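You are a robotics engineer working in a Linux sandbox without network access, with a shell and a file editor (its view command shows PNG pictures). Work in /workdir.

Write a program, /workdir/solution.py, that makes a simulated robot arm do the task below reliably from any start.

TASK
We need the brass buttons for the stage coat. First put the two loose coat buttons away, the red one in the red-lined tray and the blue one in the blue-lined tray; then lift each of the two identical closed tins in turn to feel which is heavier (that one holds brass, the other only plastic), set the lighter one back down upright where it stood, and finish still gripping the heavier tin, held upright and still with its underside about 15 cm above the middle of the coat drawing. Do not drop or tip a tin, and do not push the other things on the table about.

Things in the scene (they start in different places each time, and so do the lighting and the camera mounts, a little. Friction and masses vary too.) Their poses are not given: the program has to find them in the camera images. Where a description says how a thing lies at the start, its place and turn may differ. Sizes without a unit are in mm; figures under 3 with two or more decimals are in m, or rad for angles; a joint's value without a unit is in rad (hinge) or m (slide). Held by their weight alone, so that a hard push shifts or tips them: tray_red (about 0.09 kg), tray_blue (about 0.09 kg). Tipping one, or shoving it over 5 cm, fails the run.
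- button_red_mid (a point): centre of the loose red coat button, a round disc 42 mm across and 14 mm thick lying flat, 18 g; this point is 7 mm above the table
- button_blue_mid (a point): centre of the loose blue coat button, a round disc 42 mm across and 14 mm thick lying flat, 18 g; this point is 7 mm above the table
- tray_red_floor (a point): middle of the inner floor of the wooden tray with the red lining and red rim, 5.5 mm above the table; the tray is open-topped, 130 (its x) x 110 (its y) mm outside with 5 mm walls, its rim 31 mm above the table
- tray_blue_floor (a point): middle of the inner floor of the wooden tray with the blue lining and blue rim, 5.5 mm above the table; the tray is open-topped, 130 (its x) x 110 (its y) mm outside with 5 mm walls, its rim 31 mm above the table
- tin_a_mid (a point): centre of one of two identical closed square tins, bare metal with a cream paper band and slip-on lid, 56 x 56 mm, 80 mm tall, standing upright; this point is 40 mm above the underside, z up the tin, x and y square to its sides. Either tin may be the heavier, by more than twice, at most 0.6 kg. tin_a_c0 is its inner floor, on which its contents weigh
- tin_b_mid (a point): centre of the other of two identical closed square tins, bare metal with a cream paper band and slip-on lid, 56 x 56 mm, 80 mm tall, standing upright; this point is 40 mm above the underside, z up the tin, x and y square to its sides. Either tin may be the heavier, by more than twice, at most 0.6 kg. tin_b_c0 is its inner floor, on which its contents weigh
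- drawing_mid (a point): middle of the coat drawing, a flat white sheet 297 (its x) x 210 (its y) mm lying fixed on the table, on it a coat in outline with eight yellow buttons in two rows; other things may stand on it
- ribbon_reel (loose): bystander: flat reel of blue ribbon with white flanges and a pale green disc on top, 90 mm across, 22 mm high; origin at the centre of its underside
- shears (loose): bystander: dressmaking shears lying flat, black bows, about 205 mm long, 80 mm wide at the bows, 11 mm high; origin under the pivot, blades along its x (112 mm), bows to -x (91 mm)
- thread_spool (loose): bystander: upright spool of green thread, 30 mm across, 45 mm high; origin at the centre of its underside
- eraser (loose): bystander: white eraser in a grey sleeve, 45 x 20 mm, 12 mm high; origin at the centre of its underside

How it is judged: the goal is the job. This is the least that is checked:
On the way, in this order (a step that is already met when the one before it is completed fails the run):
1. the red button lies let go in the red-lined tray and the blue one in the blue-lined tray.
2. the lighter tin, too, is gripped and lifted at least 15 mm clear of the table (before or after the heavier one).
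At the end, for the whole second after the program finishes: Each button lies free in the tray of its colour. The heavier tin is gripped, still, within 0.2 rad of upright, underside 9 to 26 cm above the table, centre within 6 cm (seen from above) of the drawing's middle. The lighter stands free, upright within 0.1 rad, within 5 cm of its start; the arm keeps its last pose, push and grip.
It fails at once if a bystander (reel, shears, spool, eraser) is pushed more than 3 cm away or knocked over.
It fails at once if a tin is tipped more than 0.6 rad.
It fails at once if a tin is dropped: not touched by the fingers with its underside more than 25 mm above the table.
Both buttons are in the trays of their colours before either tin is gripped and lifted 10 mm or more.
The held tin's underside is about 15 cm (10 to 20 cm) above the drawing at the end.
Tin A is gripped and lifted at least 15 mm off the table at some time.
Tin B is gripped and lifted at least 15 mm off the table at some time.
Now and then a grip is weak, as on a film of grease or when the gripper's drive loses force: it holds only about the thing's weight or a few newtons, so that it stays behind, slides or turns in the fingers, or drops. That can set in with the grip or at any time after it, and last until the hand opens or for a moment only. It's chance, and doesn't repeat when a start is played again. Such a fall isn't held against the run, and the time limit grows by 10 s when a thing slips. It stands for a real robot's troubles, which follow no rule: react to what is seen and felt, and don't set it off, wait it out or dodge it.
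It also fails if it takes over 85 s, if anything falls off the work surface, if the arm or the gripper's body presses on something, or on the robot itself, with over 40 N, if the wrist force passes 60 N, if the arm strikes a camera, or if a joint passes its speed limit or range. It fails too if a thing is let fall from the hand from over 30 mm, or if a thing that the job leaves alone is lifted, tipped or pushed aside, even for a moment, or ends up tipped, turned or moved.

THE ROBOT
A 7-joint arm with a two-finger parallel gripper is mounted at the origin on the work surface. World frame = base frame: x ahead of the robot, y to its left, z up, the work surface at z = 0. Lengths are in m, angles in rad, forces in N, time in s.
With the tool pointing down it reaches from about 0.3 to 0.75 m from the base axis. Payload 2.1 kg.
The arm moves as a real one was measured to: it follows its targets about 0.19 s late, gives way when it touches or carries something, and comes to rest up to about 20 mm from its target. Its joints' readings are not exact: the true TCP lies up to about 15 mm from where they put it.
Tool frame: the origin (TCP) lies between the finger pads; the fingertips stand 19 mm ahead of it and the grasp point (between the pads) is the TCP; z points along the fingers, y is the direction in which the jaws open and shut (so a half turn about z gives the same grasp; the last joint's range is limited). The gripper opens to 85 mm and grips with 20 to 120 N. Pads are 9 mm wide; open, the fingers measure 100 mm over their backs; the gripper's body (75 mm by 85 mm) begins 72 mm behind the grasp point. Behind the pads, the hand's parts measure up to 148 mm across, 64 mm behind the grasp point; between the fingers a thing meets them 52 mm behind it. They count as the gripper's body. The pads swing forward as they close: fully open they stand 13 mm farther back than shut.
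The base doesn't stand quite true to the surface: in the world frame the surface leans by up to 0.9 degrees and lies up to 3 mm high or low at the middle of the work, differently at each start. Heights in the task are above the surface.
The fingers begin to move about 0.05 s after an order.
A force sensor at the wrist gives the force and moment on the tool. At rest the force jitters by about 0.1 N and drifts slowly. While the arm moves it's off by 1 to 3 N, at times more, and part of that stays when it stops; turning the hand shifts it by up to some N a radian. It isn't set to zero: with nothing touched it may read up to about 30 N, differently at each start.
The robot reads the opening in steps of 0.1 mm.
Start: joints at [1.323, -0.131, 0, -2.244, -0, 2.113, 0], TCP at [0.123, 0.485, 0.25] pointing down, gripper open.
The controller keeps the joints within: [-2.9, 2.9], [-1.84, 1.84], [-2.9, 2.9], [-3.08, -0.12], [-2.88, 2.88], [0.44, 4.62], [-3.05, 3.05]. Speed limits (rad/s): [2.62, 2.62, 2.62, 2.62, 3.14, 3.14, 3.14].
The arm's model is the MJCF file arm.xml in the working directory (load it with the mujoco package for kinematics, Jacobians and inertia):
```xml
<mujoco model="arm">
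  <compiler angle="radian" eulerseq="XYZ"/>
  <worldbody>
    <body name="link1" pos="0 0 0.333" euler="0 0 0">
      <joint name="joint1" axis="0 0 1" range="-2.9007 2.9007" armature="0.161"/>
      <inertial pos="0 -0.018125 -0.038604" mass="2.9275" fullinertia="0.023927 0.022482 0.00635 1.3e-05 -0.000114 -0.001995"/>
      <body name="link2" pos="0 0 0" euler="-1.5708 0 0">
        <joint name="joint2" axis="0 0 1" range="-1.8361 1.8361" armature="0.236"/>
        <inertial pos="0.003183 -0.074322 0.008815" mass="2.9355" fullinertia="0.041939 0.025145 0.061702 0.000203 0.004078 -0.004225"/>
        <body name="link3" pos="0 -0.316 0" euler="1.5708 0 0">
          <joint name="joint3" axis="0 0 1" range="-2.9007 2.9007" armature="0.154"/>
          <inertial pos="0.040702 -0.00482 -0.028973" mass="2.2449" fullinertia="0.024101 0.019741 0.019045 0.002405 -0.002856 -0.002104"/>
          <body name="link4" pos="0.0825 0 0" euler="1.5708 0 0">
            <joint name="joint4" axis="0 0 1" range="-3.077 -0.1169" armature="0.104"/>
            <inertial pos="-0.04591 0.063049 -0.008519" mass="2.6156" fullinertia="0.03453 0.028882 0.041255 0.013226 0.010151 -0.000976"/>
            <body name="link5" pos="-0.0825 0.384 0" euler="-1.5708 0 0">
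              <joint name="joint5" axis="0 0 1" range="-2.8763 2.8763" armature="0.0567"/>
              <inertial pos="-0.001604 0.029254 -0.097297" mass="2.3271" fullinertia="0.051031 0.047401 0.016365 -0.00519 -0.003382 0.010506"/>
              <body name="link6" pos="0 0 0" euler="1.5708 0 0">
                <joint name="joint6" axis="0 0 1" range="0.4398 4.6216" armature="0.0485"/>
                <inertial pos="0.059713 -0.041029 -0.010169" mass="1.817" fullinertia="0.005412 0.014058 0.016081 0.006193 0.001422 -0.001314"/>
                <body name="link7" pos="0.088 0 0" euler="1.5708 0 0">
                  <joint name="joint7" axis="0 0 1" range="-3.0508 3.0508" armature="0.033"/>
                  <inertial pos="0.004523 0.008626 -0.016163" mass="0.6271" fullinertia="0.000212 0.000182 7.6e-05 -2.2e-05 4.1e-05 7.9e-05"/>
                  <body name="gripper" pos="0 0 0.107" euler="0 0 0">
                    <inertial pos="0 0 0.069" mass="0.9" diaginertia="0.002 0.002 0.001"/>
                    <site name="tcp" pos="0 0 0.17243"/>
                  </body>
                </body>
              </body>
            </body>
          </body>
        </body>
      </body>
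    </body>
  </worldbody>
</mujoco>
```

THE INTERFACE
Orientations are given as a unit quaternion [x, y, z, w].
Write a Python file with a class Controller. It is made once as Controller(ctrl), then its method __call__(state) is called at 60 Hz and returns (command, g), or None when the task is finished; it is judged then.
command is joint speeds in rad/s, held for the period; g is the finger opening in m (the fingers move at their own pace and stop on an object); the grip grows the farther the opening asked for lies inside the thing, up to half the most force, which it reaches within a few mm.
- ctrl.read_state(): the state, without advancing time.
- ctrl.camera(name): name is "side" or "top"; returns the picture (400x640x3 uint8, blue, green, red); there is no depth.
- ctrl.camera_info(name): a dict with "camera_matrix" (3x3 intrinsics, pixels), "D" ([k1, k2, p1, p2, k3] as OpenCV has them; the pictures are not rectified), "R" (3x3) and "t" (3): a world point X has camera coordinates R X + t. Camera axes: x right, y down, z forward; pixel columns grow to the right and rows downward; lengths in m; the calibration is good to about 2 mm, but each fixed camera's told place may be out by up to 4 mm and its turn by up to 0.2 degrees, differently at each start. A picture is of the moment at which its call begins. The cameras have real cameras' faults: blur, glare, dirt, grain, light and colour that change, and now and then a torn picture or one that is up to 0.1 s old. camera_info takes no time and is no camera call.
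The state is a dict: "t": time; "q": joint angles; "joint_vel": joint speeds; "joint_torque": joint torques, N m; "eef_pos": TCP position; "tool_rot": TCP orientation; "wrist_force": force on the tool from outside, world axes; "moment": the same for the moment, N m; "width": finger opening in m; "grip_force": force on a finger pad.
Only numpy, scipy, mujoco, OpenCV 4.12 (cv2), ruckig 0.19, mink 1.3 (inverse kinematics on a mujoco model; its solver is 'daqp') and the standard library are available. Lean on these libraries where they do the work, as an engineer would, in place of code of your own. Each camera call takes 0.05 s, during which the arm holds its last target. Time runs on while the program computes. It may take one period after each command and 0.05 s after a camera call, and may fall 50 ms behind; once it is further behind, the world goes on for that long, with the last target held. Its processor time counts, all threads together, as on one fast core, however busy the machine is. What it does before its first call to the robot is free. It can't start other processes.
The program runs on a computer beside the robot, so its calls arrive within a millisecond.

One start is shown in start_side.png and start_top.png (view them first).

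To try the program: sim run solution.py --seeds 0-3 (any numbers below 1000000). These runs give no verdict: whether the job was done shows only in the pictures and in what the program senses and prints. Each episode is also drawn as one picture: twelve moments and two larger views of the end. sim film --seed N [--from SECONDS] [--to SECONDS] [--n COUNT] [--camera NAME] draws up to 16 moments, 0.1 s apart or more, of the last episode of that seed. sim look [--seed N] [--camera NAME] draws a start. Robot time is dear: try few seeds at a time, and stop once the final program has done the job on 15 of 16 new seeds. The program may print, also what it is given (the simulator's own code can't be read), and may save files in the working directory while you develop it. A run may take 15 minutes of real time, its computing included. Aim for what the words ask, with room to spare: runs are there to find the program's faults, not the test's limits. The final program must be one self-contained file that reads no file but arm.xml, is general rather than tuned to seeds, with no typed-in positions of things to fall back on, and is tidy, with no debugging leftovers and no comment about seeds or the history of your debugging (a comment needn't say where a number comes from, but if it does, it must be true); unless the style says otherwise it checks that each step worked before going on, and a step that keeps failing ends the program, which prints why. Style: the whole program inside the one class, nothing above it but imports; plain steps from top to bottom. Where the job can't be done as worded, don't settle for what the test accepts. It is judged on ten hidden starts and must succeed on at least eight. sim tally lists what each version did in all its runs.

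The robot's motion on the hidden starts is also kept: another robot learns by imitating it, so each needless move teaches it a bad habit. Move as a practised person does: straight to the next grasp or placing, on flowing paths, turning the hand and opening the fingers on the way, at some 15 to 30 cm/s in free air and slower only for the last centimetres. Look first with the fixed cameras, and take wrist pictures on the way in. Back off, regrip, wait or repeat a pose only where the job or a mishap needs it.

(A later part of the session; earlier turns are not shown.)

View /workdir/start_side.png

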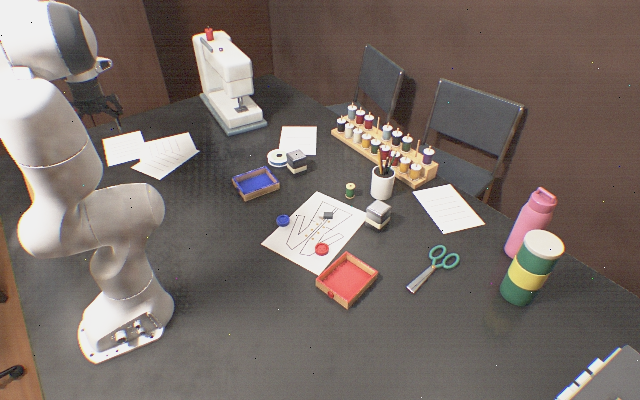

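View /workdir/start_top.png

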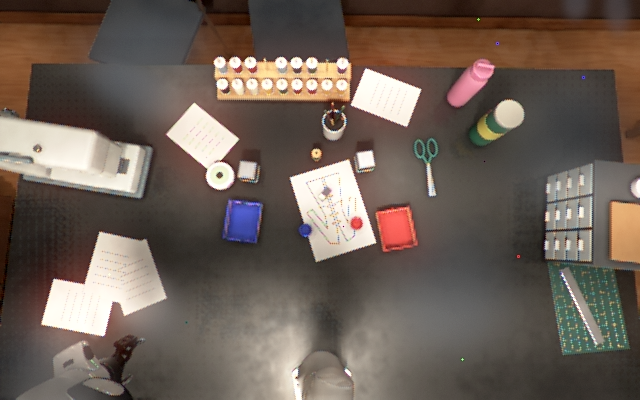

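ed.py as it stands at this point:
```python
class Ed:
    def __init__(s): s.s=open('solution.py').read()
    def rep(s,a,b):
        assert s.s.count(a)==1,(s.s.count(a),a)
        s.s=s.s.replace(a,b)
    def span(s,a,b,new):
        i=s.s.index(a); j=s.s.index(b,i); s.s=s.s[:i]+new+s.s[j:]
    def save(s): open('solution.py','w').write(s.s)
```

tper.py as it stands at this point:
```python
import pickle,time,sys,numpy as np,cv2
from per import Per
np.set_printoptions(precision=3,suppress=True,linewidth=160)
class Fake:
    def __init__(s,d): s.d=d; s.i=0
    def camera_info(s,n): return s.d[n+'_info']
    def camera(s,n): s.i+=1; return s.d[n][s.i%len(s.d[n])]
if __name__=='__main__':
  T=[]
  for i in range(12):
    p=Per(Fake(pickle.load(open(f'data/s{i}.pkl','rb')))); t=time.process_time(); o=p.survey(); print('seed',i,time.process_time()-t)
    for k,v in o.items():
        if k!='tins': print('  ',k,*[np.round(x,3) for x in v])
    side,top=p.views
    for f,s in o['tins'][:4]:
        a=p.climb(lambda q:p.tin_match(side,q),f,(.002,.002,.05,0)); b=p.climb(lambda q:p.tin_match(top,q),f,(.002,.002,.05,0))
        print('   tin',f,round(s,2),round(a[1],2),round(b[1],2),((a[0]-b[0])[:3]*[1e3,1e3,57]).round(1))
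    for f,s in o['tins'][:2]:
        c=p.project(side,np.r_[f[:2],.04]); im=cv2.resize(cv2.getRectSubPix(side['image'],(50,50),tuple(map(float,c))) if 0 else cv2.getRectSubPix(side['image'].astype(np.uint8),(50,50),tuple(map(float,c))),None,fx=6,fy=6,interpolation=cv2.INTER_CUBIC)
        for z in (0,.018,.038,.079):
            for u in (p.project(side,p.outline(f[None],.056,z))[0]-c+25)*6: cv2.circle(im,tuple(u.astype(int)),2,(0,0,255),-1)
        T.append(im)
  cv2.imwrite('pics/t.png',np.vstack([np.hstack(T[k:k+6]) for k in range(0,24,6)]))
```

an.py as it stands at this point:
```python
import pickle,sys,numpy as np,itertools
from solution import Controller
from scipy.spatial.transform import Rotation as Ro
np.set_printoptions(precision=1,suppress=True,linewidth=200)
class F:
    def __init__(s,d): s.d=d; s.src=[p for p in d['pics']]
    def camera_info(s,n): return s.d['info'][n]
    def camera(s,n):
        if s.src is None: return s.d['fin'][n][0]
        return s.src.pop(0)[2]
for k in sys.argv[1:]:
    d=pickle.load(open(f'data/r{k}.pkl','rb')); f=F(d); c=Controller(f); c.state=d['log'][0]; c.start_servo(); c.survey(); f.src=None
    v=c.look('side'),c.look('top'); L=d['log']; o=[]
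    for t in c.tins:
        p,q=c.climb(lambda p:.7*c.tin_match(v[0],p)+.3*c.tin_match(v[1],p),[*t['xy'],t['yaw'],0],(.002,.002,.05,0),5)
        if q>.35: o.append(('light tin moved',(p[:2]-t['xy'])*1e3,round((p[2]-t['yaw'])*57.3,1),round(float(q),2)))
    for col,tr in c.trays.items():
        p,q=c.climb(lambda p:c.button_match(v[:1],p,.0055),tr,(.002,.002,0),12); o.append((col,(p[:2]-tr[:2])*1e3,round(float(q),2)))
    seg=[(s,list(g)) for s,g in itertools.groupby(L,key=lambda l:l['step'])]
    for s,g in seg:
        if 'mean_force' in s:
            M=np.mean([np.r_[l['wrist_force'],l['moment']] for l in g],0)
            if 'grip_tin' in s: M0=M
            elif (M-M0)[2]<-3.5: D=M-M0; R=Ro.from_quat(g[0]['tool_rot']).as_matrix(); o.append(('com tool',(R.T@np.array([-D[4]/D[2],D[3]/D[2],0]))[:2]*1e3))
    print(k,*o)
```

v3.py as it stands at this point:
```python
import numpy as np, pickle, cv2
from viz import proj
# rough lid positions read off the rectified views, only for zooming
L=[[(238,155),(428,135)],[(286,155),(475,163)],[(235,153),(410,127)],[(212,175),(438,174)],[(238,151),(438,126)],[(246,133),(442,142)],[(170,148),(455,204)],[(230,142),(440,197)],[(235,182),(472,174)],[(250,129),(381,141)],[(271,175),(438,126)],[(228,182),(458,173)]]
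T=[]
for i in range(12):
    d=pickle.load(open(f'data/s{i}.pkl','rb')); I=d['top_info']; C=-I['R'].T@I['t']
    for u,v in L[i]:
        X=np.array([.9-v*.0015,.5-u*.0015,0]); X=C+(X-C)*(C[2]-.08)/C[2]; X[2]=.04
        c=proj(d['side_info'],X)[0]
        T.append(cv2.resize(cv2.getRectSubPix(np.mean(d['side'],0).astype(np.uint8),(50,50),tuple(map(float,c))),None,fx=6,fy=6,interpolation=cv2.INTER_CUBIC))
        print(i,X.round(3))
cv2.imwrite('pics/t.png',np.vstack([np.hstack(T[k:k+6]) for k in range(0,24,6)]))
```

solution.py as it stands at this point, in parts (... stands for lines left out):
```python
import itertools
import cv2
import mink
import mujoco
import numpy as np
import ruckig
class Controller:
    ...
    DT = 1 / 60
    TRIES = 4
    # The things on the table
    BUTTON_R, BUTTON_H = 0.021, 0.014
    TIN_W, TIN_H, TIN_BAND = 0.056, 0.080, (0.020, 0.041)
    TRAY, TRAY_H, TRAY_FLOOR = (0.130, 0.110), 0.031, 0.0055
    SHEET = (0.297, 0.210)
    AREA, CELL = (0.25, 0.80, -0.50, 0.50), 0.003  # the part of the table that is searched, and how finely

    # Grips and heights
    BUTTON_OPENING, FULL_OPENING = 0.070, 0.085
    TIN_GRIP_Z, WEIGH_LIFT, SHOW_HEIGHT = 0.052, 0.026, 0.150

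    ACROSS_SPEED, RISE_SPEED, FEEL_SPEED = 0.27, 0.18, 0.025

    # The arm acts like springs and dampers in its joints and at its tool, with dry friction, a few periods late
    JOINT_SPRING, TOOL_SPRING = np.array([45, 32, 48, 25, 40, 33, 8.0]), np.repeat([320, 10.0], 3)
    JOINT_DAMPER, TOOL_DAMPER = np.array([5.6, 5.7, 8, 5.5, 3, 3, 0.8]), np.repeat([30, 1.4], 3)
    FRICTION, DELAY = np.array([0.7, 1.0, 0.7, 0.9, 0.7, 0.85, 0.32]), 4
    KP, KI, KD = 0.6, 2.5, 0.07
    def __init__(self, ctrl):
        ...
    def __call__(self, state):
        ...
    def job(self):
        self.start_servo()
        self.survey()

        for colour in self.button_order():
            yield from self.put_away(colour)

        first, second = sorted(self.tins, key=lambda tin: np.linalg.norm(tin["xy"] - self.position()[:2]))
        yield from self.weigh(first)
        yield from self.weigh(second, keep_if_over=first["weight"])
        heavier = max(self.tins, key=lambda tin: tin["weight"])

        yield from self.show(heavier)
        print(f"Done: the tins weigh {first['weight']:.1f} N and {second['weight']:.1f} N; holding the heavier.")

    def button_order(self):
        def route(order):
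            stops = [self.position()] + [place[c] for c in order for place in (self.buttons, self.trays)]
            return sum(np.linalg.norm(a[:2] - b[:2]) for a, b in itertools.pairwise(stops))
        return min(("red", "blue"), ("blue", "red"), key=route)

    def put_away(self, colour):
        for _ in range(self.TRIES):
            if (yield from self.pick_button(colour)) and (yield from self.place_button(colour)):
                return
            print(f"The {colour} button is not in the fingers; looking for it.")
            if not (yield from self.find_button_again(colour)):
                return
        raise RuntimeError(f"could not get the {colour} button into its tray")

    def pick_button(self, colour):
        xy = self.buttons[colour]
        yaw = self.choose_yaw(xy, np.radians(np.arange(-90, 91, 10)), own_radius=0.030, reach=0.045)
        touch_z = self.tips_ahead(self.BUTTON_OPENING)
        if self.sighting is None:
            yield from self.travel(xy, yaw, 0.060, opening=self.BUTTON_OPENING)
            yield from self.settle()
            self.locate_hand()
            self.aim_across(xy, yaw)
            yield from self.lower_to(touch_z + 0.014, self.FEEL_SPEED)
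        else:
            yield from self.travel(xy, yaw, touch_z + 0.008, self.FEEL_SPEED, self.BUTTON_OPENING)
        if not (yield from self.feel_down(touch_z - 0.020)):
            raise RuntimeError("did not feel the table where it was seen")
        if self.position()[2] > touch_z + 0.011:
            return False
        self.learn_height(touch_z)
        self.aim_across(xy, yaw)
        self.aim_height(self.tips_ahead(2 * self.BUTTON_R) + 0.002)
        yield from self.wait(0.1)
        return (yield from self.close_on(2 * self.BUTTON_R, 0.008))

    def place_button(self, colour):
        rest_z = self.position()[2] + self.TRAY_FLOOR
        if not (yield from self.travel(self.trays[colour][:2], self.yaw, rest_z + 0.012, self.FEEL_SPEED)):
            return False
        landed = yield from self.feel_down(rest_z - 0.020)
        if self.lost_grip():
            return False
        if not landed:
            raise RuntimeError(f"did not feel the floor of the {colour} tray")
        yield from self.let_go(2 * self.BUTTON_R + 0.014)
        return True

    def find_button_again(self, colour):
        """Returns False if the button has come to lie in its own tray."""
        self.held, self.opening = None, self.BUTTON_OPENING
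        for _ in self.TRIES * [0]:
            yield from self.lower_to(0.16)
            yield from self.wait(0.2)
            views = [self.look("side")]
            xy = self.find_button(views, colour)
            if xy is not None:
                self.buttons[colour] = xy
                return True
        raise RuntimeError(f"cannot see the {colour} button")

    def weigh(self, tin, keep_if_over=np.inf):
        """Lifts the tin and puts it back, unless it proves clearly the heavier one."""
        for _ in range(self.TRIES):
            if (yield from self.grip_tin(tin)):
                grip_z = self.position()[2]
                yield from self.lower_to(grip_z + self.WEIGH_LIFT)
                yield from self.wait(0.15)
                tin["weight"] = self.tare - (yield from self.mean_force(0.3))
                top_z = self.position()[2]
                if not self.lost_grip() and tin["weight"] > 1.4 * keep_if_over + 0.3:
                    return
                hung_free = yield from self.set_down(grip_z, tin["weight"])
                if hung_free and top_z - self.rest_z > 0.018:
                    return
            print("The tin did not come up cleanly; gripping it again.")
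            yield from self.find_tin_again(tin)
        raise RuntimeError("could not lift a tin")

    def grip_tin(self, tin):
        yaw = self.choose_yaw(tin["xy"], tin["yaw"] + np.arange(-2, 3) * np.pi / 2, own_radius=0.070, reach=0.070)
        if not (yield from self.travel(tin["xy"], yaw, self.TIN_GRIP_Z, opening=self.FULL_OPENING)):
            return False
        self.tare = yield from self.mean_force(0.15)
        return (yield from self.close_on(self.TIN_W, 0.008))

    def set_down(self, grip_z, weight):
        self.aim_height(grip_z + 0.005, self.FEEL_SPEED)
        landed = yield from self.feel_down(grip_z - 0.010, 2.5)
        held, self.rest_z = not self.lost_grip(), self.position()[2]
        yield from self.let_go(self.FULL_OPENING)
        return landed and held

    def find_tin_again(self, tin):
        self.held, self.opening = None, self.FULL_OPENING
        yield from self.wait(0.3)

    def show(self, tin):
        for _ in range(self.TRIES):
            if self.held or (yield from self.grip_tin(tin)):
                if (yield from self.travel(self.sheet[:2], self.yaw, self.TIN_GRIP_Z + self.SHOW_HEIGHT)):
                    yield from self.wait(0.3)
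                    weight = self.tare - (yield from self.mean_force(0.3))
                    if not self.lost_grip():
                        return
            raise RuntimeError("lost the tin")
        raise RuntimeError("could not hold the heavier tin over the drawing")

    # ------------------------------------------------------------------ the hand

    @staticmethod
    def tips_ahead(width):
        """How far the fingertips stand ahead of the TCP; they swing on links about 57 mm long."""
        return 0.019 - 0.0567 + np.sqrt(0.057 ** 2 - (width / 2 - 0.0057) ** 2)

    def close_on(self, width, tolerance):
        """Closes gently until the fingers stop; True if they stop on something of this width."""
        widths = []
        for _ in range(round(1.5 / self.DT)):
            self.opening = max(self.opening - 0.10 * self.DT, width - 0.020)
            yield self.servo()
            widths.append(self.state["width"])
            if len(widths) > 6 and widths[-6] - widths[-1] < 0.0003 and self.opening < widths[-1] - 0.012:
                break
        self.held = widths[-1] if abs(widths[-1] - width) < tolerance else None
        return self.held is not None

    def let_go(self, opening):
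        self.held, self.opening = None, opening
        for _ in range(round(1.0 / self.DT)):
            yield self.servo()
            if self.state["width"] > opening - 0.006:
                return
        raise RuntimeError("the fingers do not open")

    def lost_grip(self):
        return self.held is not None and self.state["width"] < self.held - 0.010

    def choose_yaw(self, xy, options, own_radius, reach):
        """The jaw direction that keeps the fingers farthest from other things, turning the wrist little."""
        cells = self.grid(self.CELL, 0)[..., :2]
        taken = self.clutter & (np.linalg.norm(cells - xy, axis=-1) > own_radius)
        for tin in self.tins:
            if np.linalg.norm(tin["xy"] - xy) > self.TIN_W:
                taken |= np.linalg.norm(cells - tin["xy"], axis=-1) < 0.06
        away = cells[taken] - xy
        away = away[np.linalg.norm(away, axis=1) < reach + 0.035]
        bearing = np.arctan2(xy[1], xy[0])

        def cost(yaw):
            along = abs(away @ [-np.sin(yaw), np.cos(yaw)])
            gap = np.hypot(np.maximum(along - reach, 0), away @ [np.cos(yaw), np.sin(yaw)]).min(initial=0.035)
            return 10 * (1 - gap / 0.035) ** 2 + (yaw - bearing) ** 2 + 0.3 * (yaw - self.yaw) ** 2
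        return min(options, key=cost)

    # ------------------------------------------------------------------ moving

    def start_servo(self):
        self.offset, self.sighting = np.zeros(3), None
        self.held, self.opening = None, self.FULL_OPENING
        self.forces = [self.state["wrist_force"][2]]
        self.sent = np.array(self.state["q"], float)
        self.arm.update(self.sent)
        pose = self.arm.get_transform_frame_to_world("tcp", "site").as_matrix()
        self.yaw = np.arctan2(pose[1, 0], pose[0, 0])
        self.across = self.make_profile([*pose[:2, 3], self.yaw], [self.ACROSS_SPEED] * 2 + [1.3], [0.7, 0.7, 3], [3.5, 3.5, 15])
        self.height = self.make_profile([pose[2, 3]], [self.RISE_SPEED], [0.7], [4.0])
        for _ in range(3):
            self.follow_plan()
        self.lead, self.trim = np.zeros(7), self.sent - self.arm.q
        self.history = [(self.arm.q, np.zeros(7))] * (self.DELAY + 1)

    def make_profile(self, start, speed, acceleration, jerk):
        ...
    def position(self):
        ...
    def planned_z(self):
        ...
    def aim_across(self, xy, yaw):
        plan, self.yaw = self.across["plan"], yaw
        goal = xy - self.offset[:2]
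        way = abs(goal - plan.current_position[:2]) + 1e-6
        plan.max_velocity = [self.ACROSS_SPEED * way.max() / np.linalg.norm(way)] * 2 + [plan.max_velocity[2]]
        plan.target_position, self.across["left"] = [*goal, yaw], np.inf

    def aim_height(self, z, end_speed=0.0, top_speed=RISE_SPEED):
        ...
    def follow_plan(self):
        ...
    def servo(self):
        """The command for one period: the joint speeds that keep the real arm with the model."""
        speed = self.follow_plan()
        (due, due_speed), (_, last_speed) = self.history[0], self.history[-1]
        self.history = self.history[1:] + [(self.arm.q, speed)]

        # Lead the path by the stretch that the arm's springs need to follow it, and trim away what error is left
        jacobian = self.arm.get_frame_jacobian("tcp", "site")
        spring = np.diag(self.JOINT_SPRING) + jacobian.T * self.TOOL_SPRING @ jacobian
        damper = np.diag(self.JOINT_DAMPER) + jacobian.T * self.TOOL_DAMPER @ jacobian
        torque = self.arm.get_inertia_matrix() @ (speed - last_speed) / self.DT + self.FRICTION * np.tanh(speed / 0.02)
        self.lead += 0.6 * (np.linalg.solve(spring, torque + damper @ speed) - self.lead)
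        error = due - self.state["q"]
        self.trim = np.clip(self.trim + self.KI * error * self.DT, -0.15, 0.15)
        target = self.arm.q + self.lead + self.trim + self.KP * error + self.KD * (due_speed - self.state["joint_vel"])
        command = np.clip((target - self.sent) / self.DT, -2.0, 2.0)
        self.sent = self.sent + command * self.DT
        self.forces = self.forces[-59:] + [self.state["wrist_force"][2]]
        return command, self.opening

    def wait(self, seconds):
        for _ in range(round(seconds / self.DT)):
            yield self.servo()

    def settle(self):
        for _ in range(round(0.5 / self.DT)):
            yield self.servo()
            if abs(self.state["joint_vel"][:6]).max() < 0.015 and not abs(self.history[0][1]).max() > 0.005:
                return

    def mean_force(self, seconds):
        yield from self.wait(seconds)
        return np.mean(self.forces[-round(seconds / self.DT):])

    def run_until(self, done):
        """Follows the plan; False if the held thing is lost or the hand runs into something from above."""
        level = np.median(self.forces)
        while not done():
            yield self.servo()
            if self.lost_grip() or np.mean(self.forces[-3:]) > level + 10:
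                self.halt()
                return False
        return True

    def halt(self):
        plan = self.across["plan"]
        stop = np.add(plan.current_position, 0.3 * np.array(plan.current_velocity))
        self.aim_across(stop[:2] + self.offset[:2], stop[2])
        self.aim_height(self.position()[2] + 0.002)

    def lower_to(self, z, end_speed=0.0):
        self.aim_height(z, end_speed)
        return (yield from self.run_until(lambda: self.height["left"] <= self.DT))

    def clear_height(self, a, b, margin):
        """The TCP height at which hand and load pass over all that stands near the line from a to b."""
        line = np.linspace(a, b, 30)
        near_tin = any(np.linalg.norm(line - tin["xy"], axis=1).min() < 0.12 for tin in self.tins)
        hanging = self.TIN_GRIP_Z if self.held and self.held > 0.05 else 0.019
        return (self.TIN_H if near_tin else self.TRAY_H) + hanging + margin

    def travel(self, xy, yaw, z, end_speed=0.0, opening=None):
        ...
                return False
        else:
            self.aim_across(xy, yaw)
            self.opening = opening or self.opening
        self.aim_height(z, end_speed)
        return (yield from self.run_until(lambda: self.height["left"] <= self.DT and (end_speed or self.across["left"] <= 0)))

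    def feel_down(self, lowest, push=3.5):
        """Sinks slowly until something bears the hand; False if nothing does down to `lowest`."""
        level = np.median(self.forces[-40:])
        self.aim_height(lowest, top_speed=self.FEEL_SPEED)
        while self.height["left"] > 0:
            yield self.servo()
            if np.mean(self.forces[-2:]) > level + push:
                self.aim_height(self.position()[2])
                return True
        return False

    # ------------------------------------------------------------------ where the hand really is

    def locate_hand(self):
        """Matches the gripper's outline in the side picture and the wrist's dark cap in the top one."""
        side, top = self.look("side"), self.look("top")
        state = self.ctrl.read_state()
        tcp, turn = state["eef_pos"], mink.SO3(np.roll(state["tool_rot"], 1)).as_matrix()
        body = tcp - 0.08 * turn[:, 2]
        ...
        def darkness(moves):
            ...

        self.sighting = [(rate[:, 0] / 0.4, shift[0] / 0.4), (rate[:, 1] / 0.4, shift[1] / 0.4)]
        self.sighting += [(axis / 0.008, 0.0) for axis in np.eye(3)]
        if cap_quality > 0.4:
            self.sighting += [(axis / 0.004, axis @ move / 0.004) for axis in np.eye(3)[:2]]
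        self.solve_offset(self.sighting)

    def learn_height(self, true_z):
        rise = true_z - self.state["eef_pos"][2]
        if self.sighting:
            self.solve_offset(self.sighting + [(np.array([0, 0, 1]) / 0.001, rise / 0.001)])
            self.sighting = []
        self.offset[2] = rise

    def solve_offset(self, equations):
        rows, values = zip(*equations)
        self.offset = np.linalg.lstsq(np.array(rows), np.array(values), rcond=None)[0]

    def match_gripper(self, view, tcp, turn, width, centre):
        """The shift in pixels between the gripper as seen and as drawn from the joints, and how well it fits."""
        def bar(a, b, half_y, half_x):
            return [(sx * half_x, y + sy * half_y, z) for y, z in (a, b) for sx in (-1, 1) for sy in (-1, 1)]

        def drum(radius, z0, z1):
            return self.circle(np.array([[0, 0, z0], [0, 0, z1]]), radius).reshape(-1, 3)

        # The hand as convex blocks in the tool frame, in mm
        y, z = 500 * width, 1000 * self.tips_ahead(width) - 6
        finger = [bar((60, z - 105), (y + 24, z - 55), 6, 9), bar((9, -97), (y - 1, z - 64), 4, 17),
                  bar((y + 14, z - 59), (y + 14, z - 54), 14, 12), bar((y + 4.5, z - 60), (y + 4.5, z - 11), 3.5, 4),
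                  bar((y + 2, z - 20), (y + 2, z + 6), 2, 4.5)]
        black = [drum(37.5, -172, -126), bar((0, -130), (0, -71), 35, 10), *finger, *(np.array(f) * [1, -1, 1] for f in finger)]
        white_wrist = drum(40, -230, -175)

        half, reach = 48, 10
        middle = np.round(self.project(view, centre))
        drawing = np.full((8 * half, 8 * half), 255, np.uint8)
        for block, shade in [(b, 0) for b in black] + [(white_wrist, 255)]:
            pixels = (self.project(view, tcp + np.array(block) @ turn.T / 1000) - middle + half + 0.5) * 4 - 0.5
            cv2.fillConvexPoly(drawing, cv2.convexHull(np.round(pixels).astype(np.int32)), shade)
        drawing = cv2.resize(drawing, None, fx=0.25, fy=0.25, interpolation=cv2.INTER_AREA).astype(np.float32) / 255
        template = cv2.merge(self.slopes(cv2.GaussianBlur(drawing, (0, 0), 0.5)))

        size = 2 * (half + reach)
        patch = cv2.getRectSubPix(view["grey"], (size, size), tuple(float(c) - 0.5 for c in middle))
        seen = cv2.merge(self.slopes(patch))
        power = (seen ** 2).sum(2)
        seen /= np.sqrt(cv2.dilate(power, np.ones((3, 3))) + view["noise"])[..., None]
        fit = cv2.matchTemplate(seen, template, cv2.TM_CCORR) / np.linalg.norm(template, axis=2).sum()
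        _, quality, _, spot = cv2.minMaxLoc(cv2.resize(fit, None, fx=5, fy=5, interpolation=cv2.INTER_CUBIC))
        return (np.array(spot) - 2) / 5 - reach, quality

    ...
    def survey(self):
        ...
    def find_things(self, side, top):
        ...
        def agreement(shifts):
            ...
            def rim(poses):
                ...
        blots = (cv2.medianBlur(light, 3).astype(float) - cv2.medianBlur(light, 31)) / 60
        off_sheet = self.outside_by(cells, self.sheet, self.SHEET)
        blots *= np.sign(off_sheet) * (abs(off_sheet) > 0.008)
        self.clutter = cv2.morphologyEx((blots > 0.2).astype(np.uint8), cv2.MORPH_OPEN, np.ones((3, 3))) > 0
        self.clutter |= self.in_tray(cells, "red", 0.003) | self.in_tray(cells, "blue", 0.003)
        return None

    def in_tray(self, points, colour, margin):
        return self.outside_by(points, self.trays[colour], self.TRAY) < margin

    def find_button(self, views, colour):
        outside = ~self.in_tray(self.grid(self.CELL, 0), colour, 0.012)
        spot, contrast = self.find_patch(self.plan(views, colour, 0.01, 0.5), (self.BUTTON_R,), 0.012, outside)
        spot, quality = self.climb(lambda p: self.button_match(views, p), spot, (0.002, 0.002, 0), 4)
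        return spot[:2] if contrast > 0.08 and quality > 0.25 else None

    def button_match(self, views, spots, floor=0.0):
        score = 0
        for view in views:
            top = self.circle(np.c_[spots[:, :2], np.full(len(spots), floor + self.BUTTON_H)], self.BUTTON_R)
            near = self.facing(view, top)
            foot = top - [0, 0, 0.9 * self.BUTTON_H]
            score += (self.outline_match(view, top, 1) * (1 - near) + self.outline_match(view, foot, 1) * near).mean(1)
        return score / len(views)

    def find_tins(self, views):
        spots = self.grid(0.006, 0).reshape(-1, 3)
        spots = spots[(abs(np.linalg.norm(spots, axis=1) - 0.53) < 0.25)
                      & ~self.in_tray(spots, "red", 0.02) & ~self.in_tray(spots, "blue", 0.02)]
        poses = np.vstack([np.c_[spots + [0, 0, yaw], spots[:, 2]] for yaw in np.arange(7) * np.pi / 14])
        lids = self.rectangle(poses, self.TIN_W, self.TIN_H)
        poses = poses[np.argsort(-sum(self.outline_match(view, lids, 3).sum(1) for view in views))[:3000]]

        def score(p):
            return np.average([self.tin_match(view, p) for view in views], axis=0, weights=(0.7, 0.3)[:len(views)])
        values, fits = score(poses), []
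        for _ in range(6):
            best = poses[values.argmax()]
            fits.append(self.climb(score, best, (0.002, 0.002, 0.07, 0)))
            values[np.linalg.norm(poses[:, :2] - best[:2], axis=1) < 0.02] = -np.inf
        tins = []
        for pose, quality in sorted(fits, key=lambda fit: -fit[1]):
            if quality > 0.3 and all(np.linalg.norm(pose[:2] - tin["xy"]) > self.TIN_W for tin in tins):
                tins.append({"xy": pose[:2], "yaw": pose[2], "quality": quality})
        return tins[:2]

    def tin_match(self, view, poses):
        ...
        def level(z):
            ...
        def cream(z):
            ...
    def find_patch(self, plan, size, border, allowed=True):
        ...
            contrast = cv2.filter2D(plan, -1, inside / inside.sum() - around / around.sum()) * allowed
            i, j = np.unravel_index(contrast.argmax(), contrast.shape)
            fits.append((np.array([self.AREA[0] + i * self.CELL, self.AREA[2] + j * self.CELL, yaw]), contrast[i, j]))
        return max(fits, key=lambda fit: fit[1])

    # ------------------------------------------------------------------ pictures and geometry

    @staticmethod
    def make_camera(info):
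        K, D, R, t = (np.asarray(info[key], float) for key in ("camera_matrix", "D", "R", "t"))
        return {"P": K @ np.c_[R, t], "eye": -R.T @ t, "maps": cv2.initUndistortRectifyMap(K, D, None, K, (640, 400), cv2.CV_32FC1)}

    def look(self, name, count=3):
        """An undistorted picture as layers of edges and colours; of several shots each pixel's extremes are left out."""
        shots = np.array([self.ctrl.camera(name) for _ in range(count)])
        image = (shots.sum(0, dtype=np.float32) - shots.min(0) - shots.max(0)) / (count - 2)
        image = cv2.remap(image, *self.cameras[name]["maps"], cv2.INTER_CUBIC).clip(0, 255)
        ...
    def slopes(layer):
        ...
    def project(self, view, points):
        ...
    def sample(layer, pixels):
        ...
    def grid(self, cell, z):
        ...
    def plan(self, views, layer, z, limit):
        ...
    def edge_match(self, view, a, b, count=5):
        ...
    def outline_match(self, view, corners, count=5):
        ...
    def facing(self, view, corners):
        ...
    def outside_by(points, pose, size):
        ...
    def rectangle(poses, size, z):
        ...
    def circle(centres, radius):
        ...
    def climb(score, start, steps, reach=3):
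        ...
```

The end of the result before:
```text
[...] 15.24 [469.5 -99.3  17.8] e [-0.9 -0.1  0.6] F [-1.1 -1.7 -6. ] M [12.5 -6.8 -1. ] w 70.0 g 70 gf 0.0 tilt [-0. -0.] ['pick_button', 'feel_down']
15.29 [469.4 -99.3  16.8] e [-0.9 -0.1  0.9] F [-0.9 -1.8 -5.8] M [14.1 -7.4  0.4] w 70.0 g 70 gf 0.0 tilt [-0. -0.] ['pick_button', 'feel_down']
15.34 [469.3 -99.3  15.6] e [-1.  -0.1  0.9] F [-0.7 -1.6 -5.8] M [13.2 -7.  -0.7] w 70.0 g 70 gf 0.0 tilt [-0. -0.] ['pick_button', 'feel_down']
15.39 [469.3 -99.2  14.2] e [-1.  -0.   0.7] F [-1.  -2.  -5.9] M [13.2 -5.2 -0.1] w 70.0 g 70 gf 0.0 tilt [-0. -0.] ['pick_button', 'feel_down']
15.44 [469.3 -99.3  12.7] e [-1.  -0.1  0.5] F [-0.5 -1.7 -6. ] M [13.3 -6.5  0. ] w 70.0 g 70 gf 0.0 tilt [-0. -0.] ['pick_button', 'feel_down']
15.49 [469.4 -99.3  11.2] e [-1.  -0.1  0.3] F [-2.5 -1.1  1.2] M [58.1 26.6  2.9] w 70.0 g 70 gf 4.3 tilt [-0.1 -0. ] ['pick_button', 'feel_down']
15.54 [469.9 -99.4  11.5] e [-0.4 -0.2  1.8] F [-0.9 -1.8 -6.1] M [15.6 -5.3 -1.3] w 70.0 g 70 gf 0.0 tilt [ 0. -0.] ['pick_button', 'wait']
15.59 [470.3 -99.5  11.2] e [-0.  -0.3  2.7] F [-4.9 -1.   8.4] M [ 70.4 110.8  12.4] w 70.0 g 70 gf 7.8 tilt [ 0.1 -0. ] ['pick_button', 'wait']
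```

```bash
cd /workdir; python - <<'E'
from ed import Ed
e=Ed()
e.span("    # Grips and heights","    def __init__",'''    # Grips, heights and speeds
    BUTTON_OPENING, FULL_OPENING = 0.070, 0.085
    FIRM_GRIP = 30  # N on a pad; a sound grip gives twice this
    LOOK_Z, TIN_GRIP_Z, WEIGH_LIFT, SHOW_HEIGHT = 0.060, 0.052, 0.027, 0.150
    CLEARLY_HEAVIER = 1.5
    ACROSS_SPEED, RISE_SPEED, FEEL_SPEED = 0.27, 0.18, 0.025

    # The arm acts like springs and dampers in its joints and at its tool, with dry friction, a few periods late
    JOINT_SPRING, TOOL_SPRING = np.array([45, 32, 48, 25, 40, 33, 8.0]), np.repeat([320, 10.0], 3)
    JOINT_DAMPER, TOOL_DAMPER = np.array([5.6, 5.7, 8, 5.5, 3, 3, 0.8]), np.repeat([30, 1.4], 3)
    FRICTION, DELAY = np.array([0.7, 1.0, 0.7, 0.9, 0.7, 0.85, 0.32]), 4
    KP, KI, KD = 0.6, 2.5, 0.07
    LEAN_OUT, LEAN_LEFT = -0.007, 0.023  # how the real hand typically leans from what the joints tell

''')
e.span("        first, second = sorted(","    def button_order",'''        yield from self.compare_tins()
        lighter, heavier = sorted(self.tins, key=lambda tin: tin["weight"])

        yield from self.show(heavier)
        print(f"Done: holding the tin of {heavier['weight']:.1f} N; the other weighs {lighter['weight']:.1f} N.")

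''')
e.span("    def put_away(","    # ------------------------------------------------------------------ the hand",'''    def put_away(self, colour):
        for _ in range(self.TRIES):
            if (yield from self.pick_button(colour)) and (yield from self.place_button(colour)):
                return
            print(f"The {colour} button is not in the fingers; looking for it.")
            if (yield from self.find_button_again(colour)) == "in its tray":
                return
        raise RuntimeError(f"could not get the {colour} button into its tray")

    def pick_button(self, colour):
        xy = self.buttons[colour]
        yaw = self.choose_yaw(xy, np.radians(np.arange(-90, 91, 10)), own_radius=0.030, reach=0.045)
        touch_z = self.tips_ahead(self.BUTTON_OPENING)
        if not self.hand_known:
            yield from self.travel(xy, yaw, self.LOOK_Z, opening=self.BUTTON_OPENING)
            yield from self.settle()
            self.sight_hand()
        if not (yield from self.travel(xy, yaw, touch_z + 0.011, self.FEEL_SPEED, self.BUTTON_OPENING)):
            return False
        if not (yield from self.feel_down(touch_z - 0.020)):
            raise RuntimeError("did not feel the table where it was seen")
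        if self.position()[2] > touch_z + 0.010:  # the fingers stand on something else
            self.hand_known = False
            return False
        self.learn_height(touch_z)

        # The fingertips swing forward as they close, so the hand eases up
        self.aim_across(xy, yaw)
        self.aim_height(self.tips_ahead(2 * self.BUTTON_R) + 0.0025)
        yield from self.wait(0.2)
        return (yield from self.grip(2 * self.BUTTON_R))

    def place_button(self, colour):
        tray, rest_z = self.trays[colour][:2], self.position()[2] + self.TRAY_FLOOR
        arrived = yield from self.travel(tray, self.yaw, rest_z + 0.015, self.FEEL_SPEED)
        if not arrived and self.weakened and not self.hand_empty():  # the button may hang lower now
            arrived = yield from self.travel(tray, self.yaw, rest_z + 0.032, self.FEEL_SPEED)
        landed = arrived and (yield from self.feel_down(rest_z - 0.020, slow_from=rest_z + 0.015))
        if self.hand_empty():
            return False
        if not landed:
            raise RuntimeError(f"could not bring the {colour} button to the floor of its tray")
        yield from self.let_go(2 * self.BUTTON_R + 0.014)
        return True

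    def find_button_again(self, colour):
        """Looks from where the hand is, then from higher up, then with the arm out of the way."""
        self.held, self.opening = None, self.BUTTON_OPENING
        over_tray = self.in_tray(self.position(), colour, -self.BUTTON_R)
        for z in (self.LOOK_Z + 0.02, 0.20, None):
            if z:
                yield from self.move_z(max(z, self.planned_z()))
            else:
                yield from self.travel(self.home[:2], self.yaw, self.home[2])
            yield from self.settle()
            views = [self.look("side")] + ([] if z else [self.look("top")])
            xy = self.find_button(views, colour)
            if xy is not None:
                self.buttons[colour] = xy
                return "on the table"
            if self.sees_button_in_tray(views, colour) and (over_tray or not z):
                return "in its tray"
        raise RuntimeError(f"cannot see the {colour} button")

    def compare_tins(self):
        for _ in range(2):
            first, second = sorted(self.tins, key=lambda tin: np.linalg.norm(tin["xy"] - self.position()[:2]))
            yield from self.weigh(first)
            yield from self.weigh(second, keep_above=self.CLEARLY_HEAVIER * first["weight"])
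            low, high = sorted((first["weight"], second["weight"]))
            if high > self.CLEARLY_HEAVIER * low:
                return
            print(f"The tins feel alike ({low:.1f} N and {high:.1f} N).")
        raise RuntimeError("cannot tell which tin is heavier")

    def weigh(self, tin, keep_above=np.inf):
        """Lifts the tin, feels its weight and puts it back, unless it weighs more than `keep_above`."""
        for _ in range(self.TRIES):
            if (yield from self.grip_tin(tin)):
                if (yield from self.move_z(self.position()[2] + self.WEIGH_LIFT)):
                    yield from self.settle()
                    tin["weight"] = self.tare - (yield from self.mean_force(0.3))
                    if self.grip_sound() and tin["weight"] > keep_above:
                        return
                    sound, top_z = self.grip_sound(), self.position()[2]
                else:
                    sound = False
                if not self.hand_empty():
                    # The way down to the table tells whether the tin really hung free
                    rest_z = yield from self.set_tin_down()
                    if sound and rest_z is not None and top_z - rest_z > 0.018:
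                        return
                    print("The tin slipped; gripping it afresh.")
                    continue
            yield from self.find_tin_again(tin)
        raise RuntimeError("could not lift a tin")

    def show(self, tin):
        for _ in range(self.TRIES):
            if self.held or (yield from self.grip_tin(tin)):
                if (yield from self.travel(self.sheet[:2], self.yaw, self.TIN_GRIP_Z + self.SHOW_HEIGHT)):
                    yield from self.settle()
                    load = self.tare - (yield from self.mean_force(0.2))
                    if self.grip_sound() and load > 0.5 * tin["weight"]:
                        return
                if not self.hand_empty():
                    print("The grip is failing; taking the tin back to grip it afresh.")
                    lowest_safe = min(self.planned_z(), self.TIN_GRIP_Z + 0.045)
                    if (yield from self.travel(tin["xy"], self.yaw, lowest_safe)):
                        yield from self.set_tin_down()
                        continue
            yield from self.find_tin_again(tin)
        raise RuntimeError("could not hold the heavier tin over the drawing")

    def grip_tin(self, tin):
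        yaw = self.choose_yaw(tin["xy"], tin["yaw"] + np.arange(-2, 3) * np.pi / 2, own_radius=0.070, reach=0.070)
        if not (yield from self.travel(tin["xy"], yaw, self.TIN_GRIP_Z, opening=self.FULL_OPENING)):
            return False
        yield from self.settle()
        self.tare = yield from self.mean_force(0.1)
        return (yield from self.grip(self.TIN_W))

    def set_tin_down(self):
        """Returns the hand's height when the tin met the table, or None if that was not felt."""
        landed = yield from self.feel_down(self.TIN_GRIP_Z - 0.008, slow_from=self.TIN_GRIP_Z + 0.006, push=2.5)
        rest_z = self.position()[2]
        yield from self.let_go(self.FULL_OPENING)
        return rest_z if landed else None

    def find_tin_again(self, tin):
        print("The tin is not in the fingers; looking for it.")
        if self.held and not self.hand_empty():
            raise RuntimeError("the tin in the hand ran into something")
        self.held, self.opening = None, self.FULL_OPENING
        other = next(t for t in self.tins if t is not tin)
        for aside in (False, True):
            if aside:
                yield from self.travel(self.home[:2], self.yaw, self.home[2])
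            else:
                yield from self.move_z(max(0.19, self.planned_z()))
            yield from self.settle()
            for seen in self.find_tins([self.look("side")] + ([self.look("top")] if aside else [])):
                if np.linalg.norm(seen["xy"] - other["xy"]) > self.TIN_W and seen["quality"] > 0.42:
                    tin.update(seen)
                    return
        raise RuntimeError("cannot see the tin standing upright")

''')
e.span("    def close_on(","    def let_go(",'''    def grip(self, width):
        """Closes on a thing of this width, anew if the grip is weak; False if no such thing is there."""
        open_width = self.opening
        for _ in range(self.TRIES):
            widths = []
            while len(widths) < 1.5 / self.DT:
                self.opening = max(self.opening - 0.10 * self.DT, width - 0.020)
                yield self.servo()
                widths.append(self.state["width"])
                if len(widths) > 6 and abs(widths[-6] - widths[-1]) < 0.0003 and self.opening < width - 0.012:
                    break
            if abs(widths[-1] - width) > 0.009:
                return False
            if self.state["grip_force"] > self.FIRM_GRIP:
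                self.held, self.weakened = width, False
                return True
            print("The grip is weak; gripping afresh.")
            yield from self.let_go(open_width)
        raise RuntimeError("the fingers do not grip firmly")

''')
e.span("    def lost_grip(","    def choose_yaw",'''    def hand_empty(self):
        """True if the fingers were holding something and have closed on nothing."""
        return self.held is not None and self.state["width"] < self.opening + 0.003

    def grip_sound(self):
        return not self.weakened and not self.hand_empty()

''')
e.rep('''        self.offset, self.sighting = np.zeros(3), None
        self.held, self.opening = None, self.FULL_OPENING
''','''        self.offset, self.hand_known, self.sighting = np.zeros(3), False, []
        self.held, self.weakened, self.opening = None, False, self.FULL_OPENING
        self.home = self.position()
''')
e.rep('''        plan.target_position, self.across["left"] = [*goal, yaw], np.inf
''','''        plan.control_interface = ruckig.ControlInterface.Position
        plan.target_position, self.across["left"] = [*goal, yaw], np.inf
''')
e.rep('''        self.forces = self.forces[-59:] + [self.state["wrist_force"][2]]
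''','''
        self.forces = self.forces[-59:] + [self.state["wrist_force"][2]]
        if self.held and self.state["grip_force"] < self.FIRM_GRIP:
            self.weakened = True
''')
e.span("    def settle(","    def clear_height",'''    def settle(self):
        """Waits the moment that the arm needs to come to rest."""
        for _ in range(round(0.8 / self.DT)):
            yield self.servo()
            if abs(self.state["joint_vel"][:6]).max() < 0.02 and abs(self.history[0][1]).max() < 0.005:
                return

    def mean_force(self, seconds):
        yield from self.wait(seconds)
        return np.mean(self.forces[-round(seconds / self.DT):])

    def run_until(self, done):
        """Follows the plan; brakes and returns False if the grip weakens or the hand comes down on something."""
        level, was_weak = np.median(self.forces), self.weakened
        while not done():
            yield self.servo()
            if self.weakened != was_weak or self.hand_empty() or np.mean(self.forces[-3:]) > level + 12 and self.sinking():
                self.across["plan"].control_interface = ruckig.ControlInterface.Velocity
                self.aim_height(max(self.planned_z(), self.position()[2]))
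                return False
        return True

    def sinking(self):
        return self.height["plan"].current_velocity[0] < -0.01

    def move_z(self, z):
        self.aim_height(z)
        return (yield from self.run_until(lambda: self.height["left"] <= 0))

''')
e.rep('self.TIN_GRIP_Z if self.held and self.held > 0.05 else 0.019','self.TIN_GRIP_Z if self.held == self.TIN_W else self.tips_ahead(0)')
e.span("    def feel_down(","    def solve_offset",'''    def feel_down(self, lowest, slow_from=np.inf, push=3.5):
        """Sinks slowly until something bears the hand; False if nothing does down to `lowest`."""
        level = np.median(self.forces[-30:])
        while self.planned_z() > lowest + 0.0001 and not self.hand_empty():
            self.aim_height(lowest, top_speed=self.FEEL_SPEED * (2 if self.planned_z() > slow_from else 1))
            yield self.servo()
            if np.mean(self.forces[-2:]) > level + push:
                self.aim_height(self.position()[2])
                return True
        self.aim_height(self.planned_z())
        return False

    # ------------------------------------------------------------------ where the hand really is

    def sight_hand(self):
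        """Sets the offset from the gripper's outline in the side picture and the wrist's dark cap in the top one."""
        for _ in range(self.TRIES):
            side = self.look("side")
            state = self.ctrl.read_state()
            tcp = state["eef_pos"]
            out = np.r_[tcp[:2], 0] / np.linalg.norm(tcp[:2])
            lean = mink.SO3.exp(self.LEAN_LEFT * out - self.LEAN_OUT * np.cross([0, 0, 1], out))
            turn = (lean @ mink.SO3(np.roll(state["tool_rot"], 1))).as_matrix()
            body = tcp - 0.08 * turn[:, 2]
            shift, quality = self.match_gripper(side, tcp, turn, state["width"], body)
            if quality > 0.12:
                break
        else:
            raise RuntimeError("cannot see the gripper")
        cap_shift, cap_quality = self.match_cap(self.look("top"), tcp - 0.346 * turn[:, 2])

        # Each equation is (row, value, spread), with row @ offset = value
        pixels_per_metre = (self.project(side, body + 0.01 * np.eye(3)) - self.project(side, body)).T / 0.01
        self.sighting = [(row, value, 0.4) for row, value in zip(pixels_per_metre, shift)]
        self.sighting += [(axis, 0.0, 0.010) for axis in np.eye(3)]
        if cap_quality > 0.25:
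            self.sighting += [(axis, axis @ cap_shift, 0.004) for axis in np.eye(3)[:2]]
        self.solve_offset(self.sighting)

    def learn_height(self, true_z):
        """Takes in a touch of the table; the first one also settles how far away the side camera saw the hand."""
        rise = true_z - self.state["eef_pos"][2]
        if not self.hand_known:
            self.solve_offset(self.sighting + [(np.array([0, 0, 1]), rise, 0.001)])
        self.offset[2], self.hand_known = rise, True

''')
e.span("        rows, values = zip(*equations)","    def match_gripper",'''        rows, values, spreads = map(np.array, zip(*equations))
        self.offset = np.linalg.lstsq(rows / spreads[:, None], values / spreads, rcond=None)[0]

    def match_cap(self, view, centre):
        """How far the dark round cap on the white wrist lies from `centre`, and how well it fits."""
        def contrast(shifts):
            inner, outer = (self.sample(view["light"], self.project(view, self.circle(centre + shifts, radius)))
                            for radius in (0.0295, 0.0355))
            return np.tanh((outer - inner) / 0.4).mean(1)
        return self.climb(contrast, (0, 0, 0), (0.003, 0.003, 0), 8)

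''')
e.rep('''    def button_match(''','''    def sees_button_in_tray(self, views, colour):
        def score(spots):
            return self.button_match(views, spots, self.TRAY_FLOOR) * self.in_tray(spots, colour, -self.BUTTON_R - 0.003)
        return self.climb(score, self.trays[colour], (0.002, 0.002, 0), 22)[1] > 0.25

    def button_match(''')
e.save()
s=open('tail.txt').read()
s=s.replace('locate_hand','sight_hand').replace('close_on','grip').replace("c=getattr(s,'cap',None); s.say('hand',s.offset*1e3, c and ('cap',c[0]*1e3,round(float(c[1]),2),c[2],round(c[3],2)),'at',s.state['eef_pos']*1e3)","s.say('hand',s.offset*1e3,s.q1,s.q2)")
s=s.replace("    def learn_height","""    def match_cap(s,*a):
        r=Base.match_cap(s,*a); s.q2=('cap',r[0]*1e3,round(float(r[1]),2)); return r
    def match_gripper(s,*a):
        r=Base.match_gripper(s,*a); s.q1=(r[0],round(r[1],2)); return r
    def learn_height""")
s=s.replace("        if r is None:\n","        if s.held and s.weakened and not getattr(s,'told',0): s.say('WEAK',s.position()*1e3)\n        s.told=s.weakened\n        if r is None:\n")
open('tail.txt','w').write(s)
E
cat > an2.py <<'E'
exec(open('an.py').read().split('for k in sys')[0])
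np.set_printoptions(precision=2)
for k in sys.argv[1:]:
    d=pickle.load(open(f'data/r{k}.pkl','rb')); f=F(d); c=Controller(f); c.state=d['log'][0]; c.start_servo()
    log=[]; cl=c.climb; fp=c.find_patch
    c.survey(); 
    f.src=list(d['pics']); v0=[c.look('side',4),c.look('top',4)]; f.src=None; v1=[c.look('side'),c.look('top')]
    def C(*a): r=cl(*a); log.append(round(float(r[1]),2)); return r
    def P(*a): r=fp(*a); log.append(round(float(r[1]),2)); return r
    c.climb=C; c.find_patch=P; o=[]
    for v in (v0,v1):
        for col in ('red','blue'):
            log.clear(); c.find_button(v[:1],col); c.sees_button_in_tray(v[:1],col); o.append(list(log))
    print(k,'start',o[:2],'end',o[2:],[round(float(t['quality']),2) for t in c.find_tins(v0[:1])],[(t['xy'],round(float(t['quality']),2)) for t in c.find_tins(v1[:1])])
E
python an2.py 50183 271597 42106 72108 76402 274409 105638
```

```text
50183 start [[0.3, 0.84, 0.31], [0.32, 0.77, 0.39]] end [[0.24, 0.26, 0.55], [0.16, 0.26, 0.42]] [0.75, 0.62] [(array([ 0.64, -0.21]), 0.72), (array([0.64, 0.24]), 0.42)]
271597 start [[0.43, 0.74, 0.43], [0.2, 0.71, 0.33]] end [[0.16, 0.1, 0.5], [0.13, 0.17, 0.58]] [0.75, 0.7] [(array([ 0.69, -0.1 ]), 0.7), (array([0.65, 0.14]), 0.36)]
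42106 start [[0.28, 0.44, 0.3], [0.19, 0.05, 0.51]] end [[0.31, 0.41, 0.53], [0.18, 0.14, 0.49]] [0.71, 0.67] [(array([ 0.62, -0.15]), 0.71), (array([0.69, 0.36]), 0.34)]
72108 start [[0.29, 0.84, 0.38], [0.33, 0.73, 0.29]] end [[0.2, 0.29, 0.32], [0.16, 0.11, 0.29]] [0.63, 0.56] [(array([ 0.69, -0.15]), 0.63), (array([0.7 , 0.24]), 0.36)]
76402 start [[0.29, 0.78, 0.26], [0.33, 0.76, 0.4]] end [[0.23, 0.34, 0.57], [0.18, 0.32, 0.43]] [0.73, 0.65] [(array([ 0.67, -0.15]), 0.63), (array([0.62, 0.12]), 0.37)]
274409 start [[0.36, 0.71, 0.43], [0.36, 0.86, 0.27]] end [[0.21, 0.11, 0.38], [0.12, 0.37, 0.5]] [0.73, 0.63] []
105638 start [[0.3, 0.82, 0.32], [0.26, 0.76, 0.35]] end [[0.21, 0.31, 0.48], [0.18, 0.28, 0.43]] [0.59, 0.5] [(array([0.69, 0.36]), 0.31)]
```

```bash
cd /workdir; python - <<'E'
from ed import Ed
e=Ed()
e.span("    def find_button(self","    def find_tins(",'''    def find_button(self, views, colour):
        """The place of the round patch of this colour outside the trays, or None."""
        cells, plan = self.grid(self.CELL, 0), self.plan(views, colour, 0.01, 0.5)
        allowed = self.in_reach(cells) & ~self.in_tray(cells, "red", 0.012) & ~self.in_tray(cells, "blue", 0.012)
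        fits = []
        for _ in range(4):
            spot, contrast = self.find_patch(plan, (self.BUTTON_R,), 0.012, allowed)
            allowed &= self.outside_by(cells, spot, (self.BUTTON_R,)) > 0
            spot, roundness = self.climb(lambda p: self.button_match(views, p), spot, (0.002, 0.002, 0), 4)
            fits.append((min(contrast, 0.25) / 0.25 * roundness, spot[:2]))
        quality, xy = max(fits, key=lambda fit: fit[0])
        self.dbg = sorted(round(float(f[0]), 2) for f in fits)[-2:]
        return xy if quality > 0.15 else None

    def sees_button_in_tray(self, views, colour):
        def score(spots):
            return self.button_match(views, spots, self.TRAY_FLOOR) * self.in_tray(spots, colour, -self.BUTTON_R - 0.003)
        self.dbg = round(float(self.climb(score, self.trays[colour], (0.002, 0.002, 0), 22)[1]), 2)
        return self.dbg > 0.15

    def button_match(self, views, spots, floor=0.0):
        """How well a button's outline fits; the worst stretches count most, so that straight edges do not pass."""
        fit = 0
        for view in views:
            top = self.circle(np.c_[spots[:, :2], np.full(len(spots), floor + self.BUTTON_H)], self.BUTTON_R)
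            near = self.facing(view, top)
            foot = top - [0, 0, 0.9 * self.BUTTON_H]
            fit += self.outline_match(view, top, 1) * (1 - near) + self.outline_match(view, foot, 1) * near
        stretches = np.sort(fit.reshape(len(spots), 8, -1).mean(2), axis=1) / len(views)
        return np.average(stretches, axis=1, weights=np.arange(8, 0, -1) ** 2)

''')
e.rep('''        spots = spots[(abs(np.linalg.norm(spots, axis=1) - 0.53) < 0.25)
                      & ~self''','''        spots = spots[self.in_reach(spots) & ~self''')
e.rep('''    def in_tray(''','''    @staticmethod
    def in_reach(points):
        return abs(np.linalg.norm(points[..., :2], axis=-1) - 0.53) < 0.24

    def in_tray(''')
e.save()
E
cat > an2.py <<'E'
exec(open('an.py').read().split('for k in sys')[0])
np.set_printoptions(precision=3)
from tper import Fake
for i in range(12):
    d=pickle.load(open(f'data/s{i}.pkl','rb')); c=Controller(Fake(d)); c.state=d['state']; c.start_servo(); c.survey(); v=[c.look('side',4),c.look('top',4)]; o=[]
    for col in ('red','blue'):
        a=c.find_button(v,col); o+=[a,c.dbg]; b=c.find_button(v[:1],col); o+=[c.dbg]; c.sees_button_in_tray(v[:1],col); o+=[c.dbg]; c.sees_button_in_tray(v,col); o+=[c.dbg,'|']
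    print(i,*o)
for k in sys.argv[1:]:
    d=pickle.load(open(f'data/r{k}.pkl','rb')); f=F(d); c=Controller(f); c.state=d['log'][0]; c.start_servo(); c.survey(); f.src=None; v=[c.look('side'),c.look('top')]; o=[]
    for col in ('red','blue'):
        c.find_button(v[:1],col); o+=[c.dbg]; c.sees_button_in_tray(v[:1],col); o+=[c.dbg];c.sees_button_in_tray(v,col); o+=[c.dbg,'|']
    print(k,'end',*o)
E
python an2.py 50183 271597 42106 72108 76402 274409 105638
```

```text
0 [0.438 0.152] [0.38, 0.79] [0.74, 0.74] 0.19 0.12 | [ 0.421 -0.077] [0.15, 0.72] [0.17, 0.77] 0.09 0.09 |
1 [ 0.475 -0.08 ] [0.3, 0.78] [0.52, 0.78] 0.09 0.06 | [0.481 0.164] [0.05, 0.65] [0.06, 0.62] 0.2 0.18 |
2 [ 0.472 -0.098] [-0.01, 0.68] [0.18, 0.65] 0.16 0.08 | [0.44  0.142] [0.18, 0.72] [0.13, 0.52] 0.13 0.09 |
3 [0.49  0.132] [0.24, 0.64] [0.39, 0.62] 0.08 0.06 | [ 0.417 -0.122] [-0.01, 0.6] [-0.03, 0.3] 0.26 0.15 |
4 [ 0.525 -0.101] [0.41, 0.81] [0.72, 0.79] 0.23 0.14 | [0.465 0.168] [0.26, 0.63] [0.48, 0.62] 0.04 0.04 |
5 [0.476 0.149] [0.36, 0.78] [0.73, 0.76] 0.07 0.07 | [ 0.486 -0.023] [-0.0, 0.73] [0.01, 0.68] 0.22 0.11 |
6 [ 0.526 -0.073] [0.11, 0.57] [0.27, 0.57] 0.28 0.14 | [0.439 0.083] [-0.0, 0.79] [0.25, 0.82] 0.04 0.04 |
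7 [0.421 0.118] [0.29, 0.8] [0.64, 0.76] 0.1 0.06 | [ 0.494 -0.054] [0.03, 0.72] [-0.02, 0.72] 0.12 0.08 |
8 [0.504 0.096] [0.59, 0.73] [0.74, 0.74] 0.16 0.11 | [ 0.496 -0.077] [-0.0, 0.74] [0.04, 0.79] 0.05 0.04 |
9 [ 0.432 -0.021] [0.08, 0.59] [0.13, 0.67] 0.07 0.05 | [0.46 0.12] [0.16, 0.69] [0.42, 0.77] 0.15 0.09 |
10 [ 0.455 -0.105] [0.15, 0.79] [0.07, 0.79] 0.31 0.19 | [0.484 0.143] [0.45, 0.77] [0.36, 0.68] 0.09 0.07 |
11 [ 0.494 -0.197] [0.08, 0.35] [0.26, 0.72] 0.29 0.15 | [0.447 0.091] [0.34, 0.38] [0.83, 0.83] 0.04 0.03 |
50183 end [-0.02, 0.07] 0.44 0.27 | [-0.04, 0.0] 0.29 0.13 |
271597 end [-0.03, -0.03] 0.31 0.21 | [-0.0, 0.01] 0.37 0.21 |
42106 end [0.01, 0.15] 0.37 0.25 | [-0.04, -0.0] 0.26 0.2 |
72108 end [0.03, 0.03] 0.17 0.17 | [-0.0, 0.02] 0.17 0.21 |
76402 end [0.0, 0.07] 0.43 0.25 | [0.0, 0.01] 0.28 0.2 |
274409 end [-0.03, -0.01] 0.14 0.12 | [0.01, 0.01] 0.35 0.22 |
105638 end [-0.01, 0.01] 0.35 0.31 | [-0.02, 0.02] 0.29 0.21 |
```

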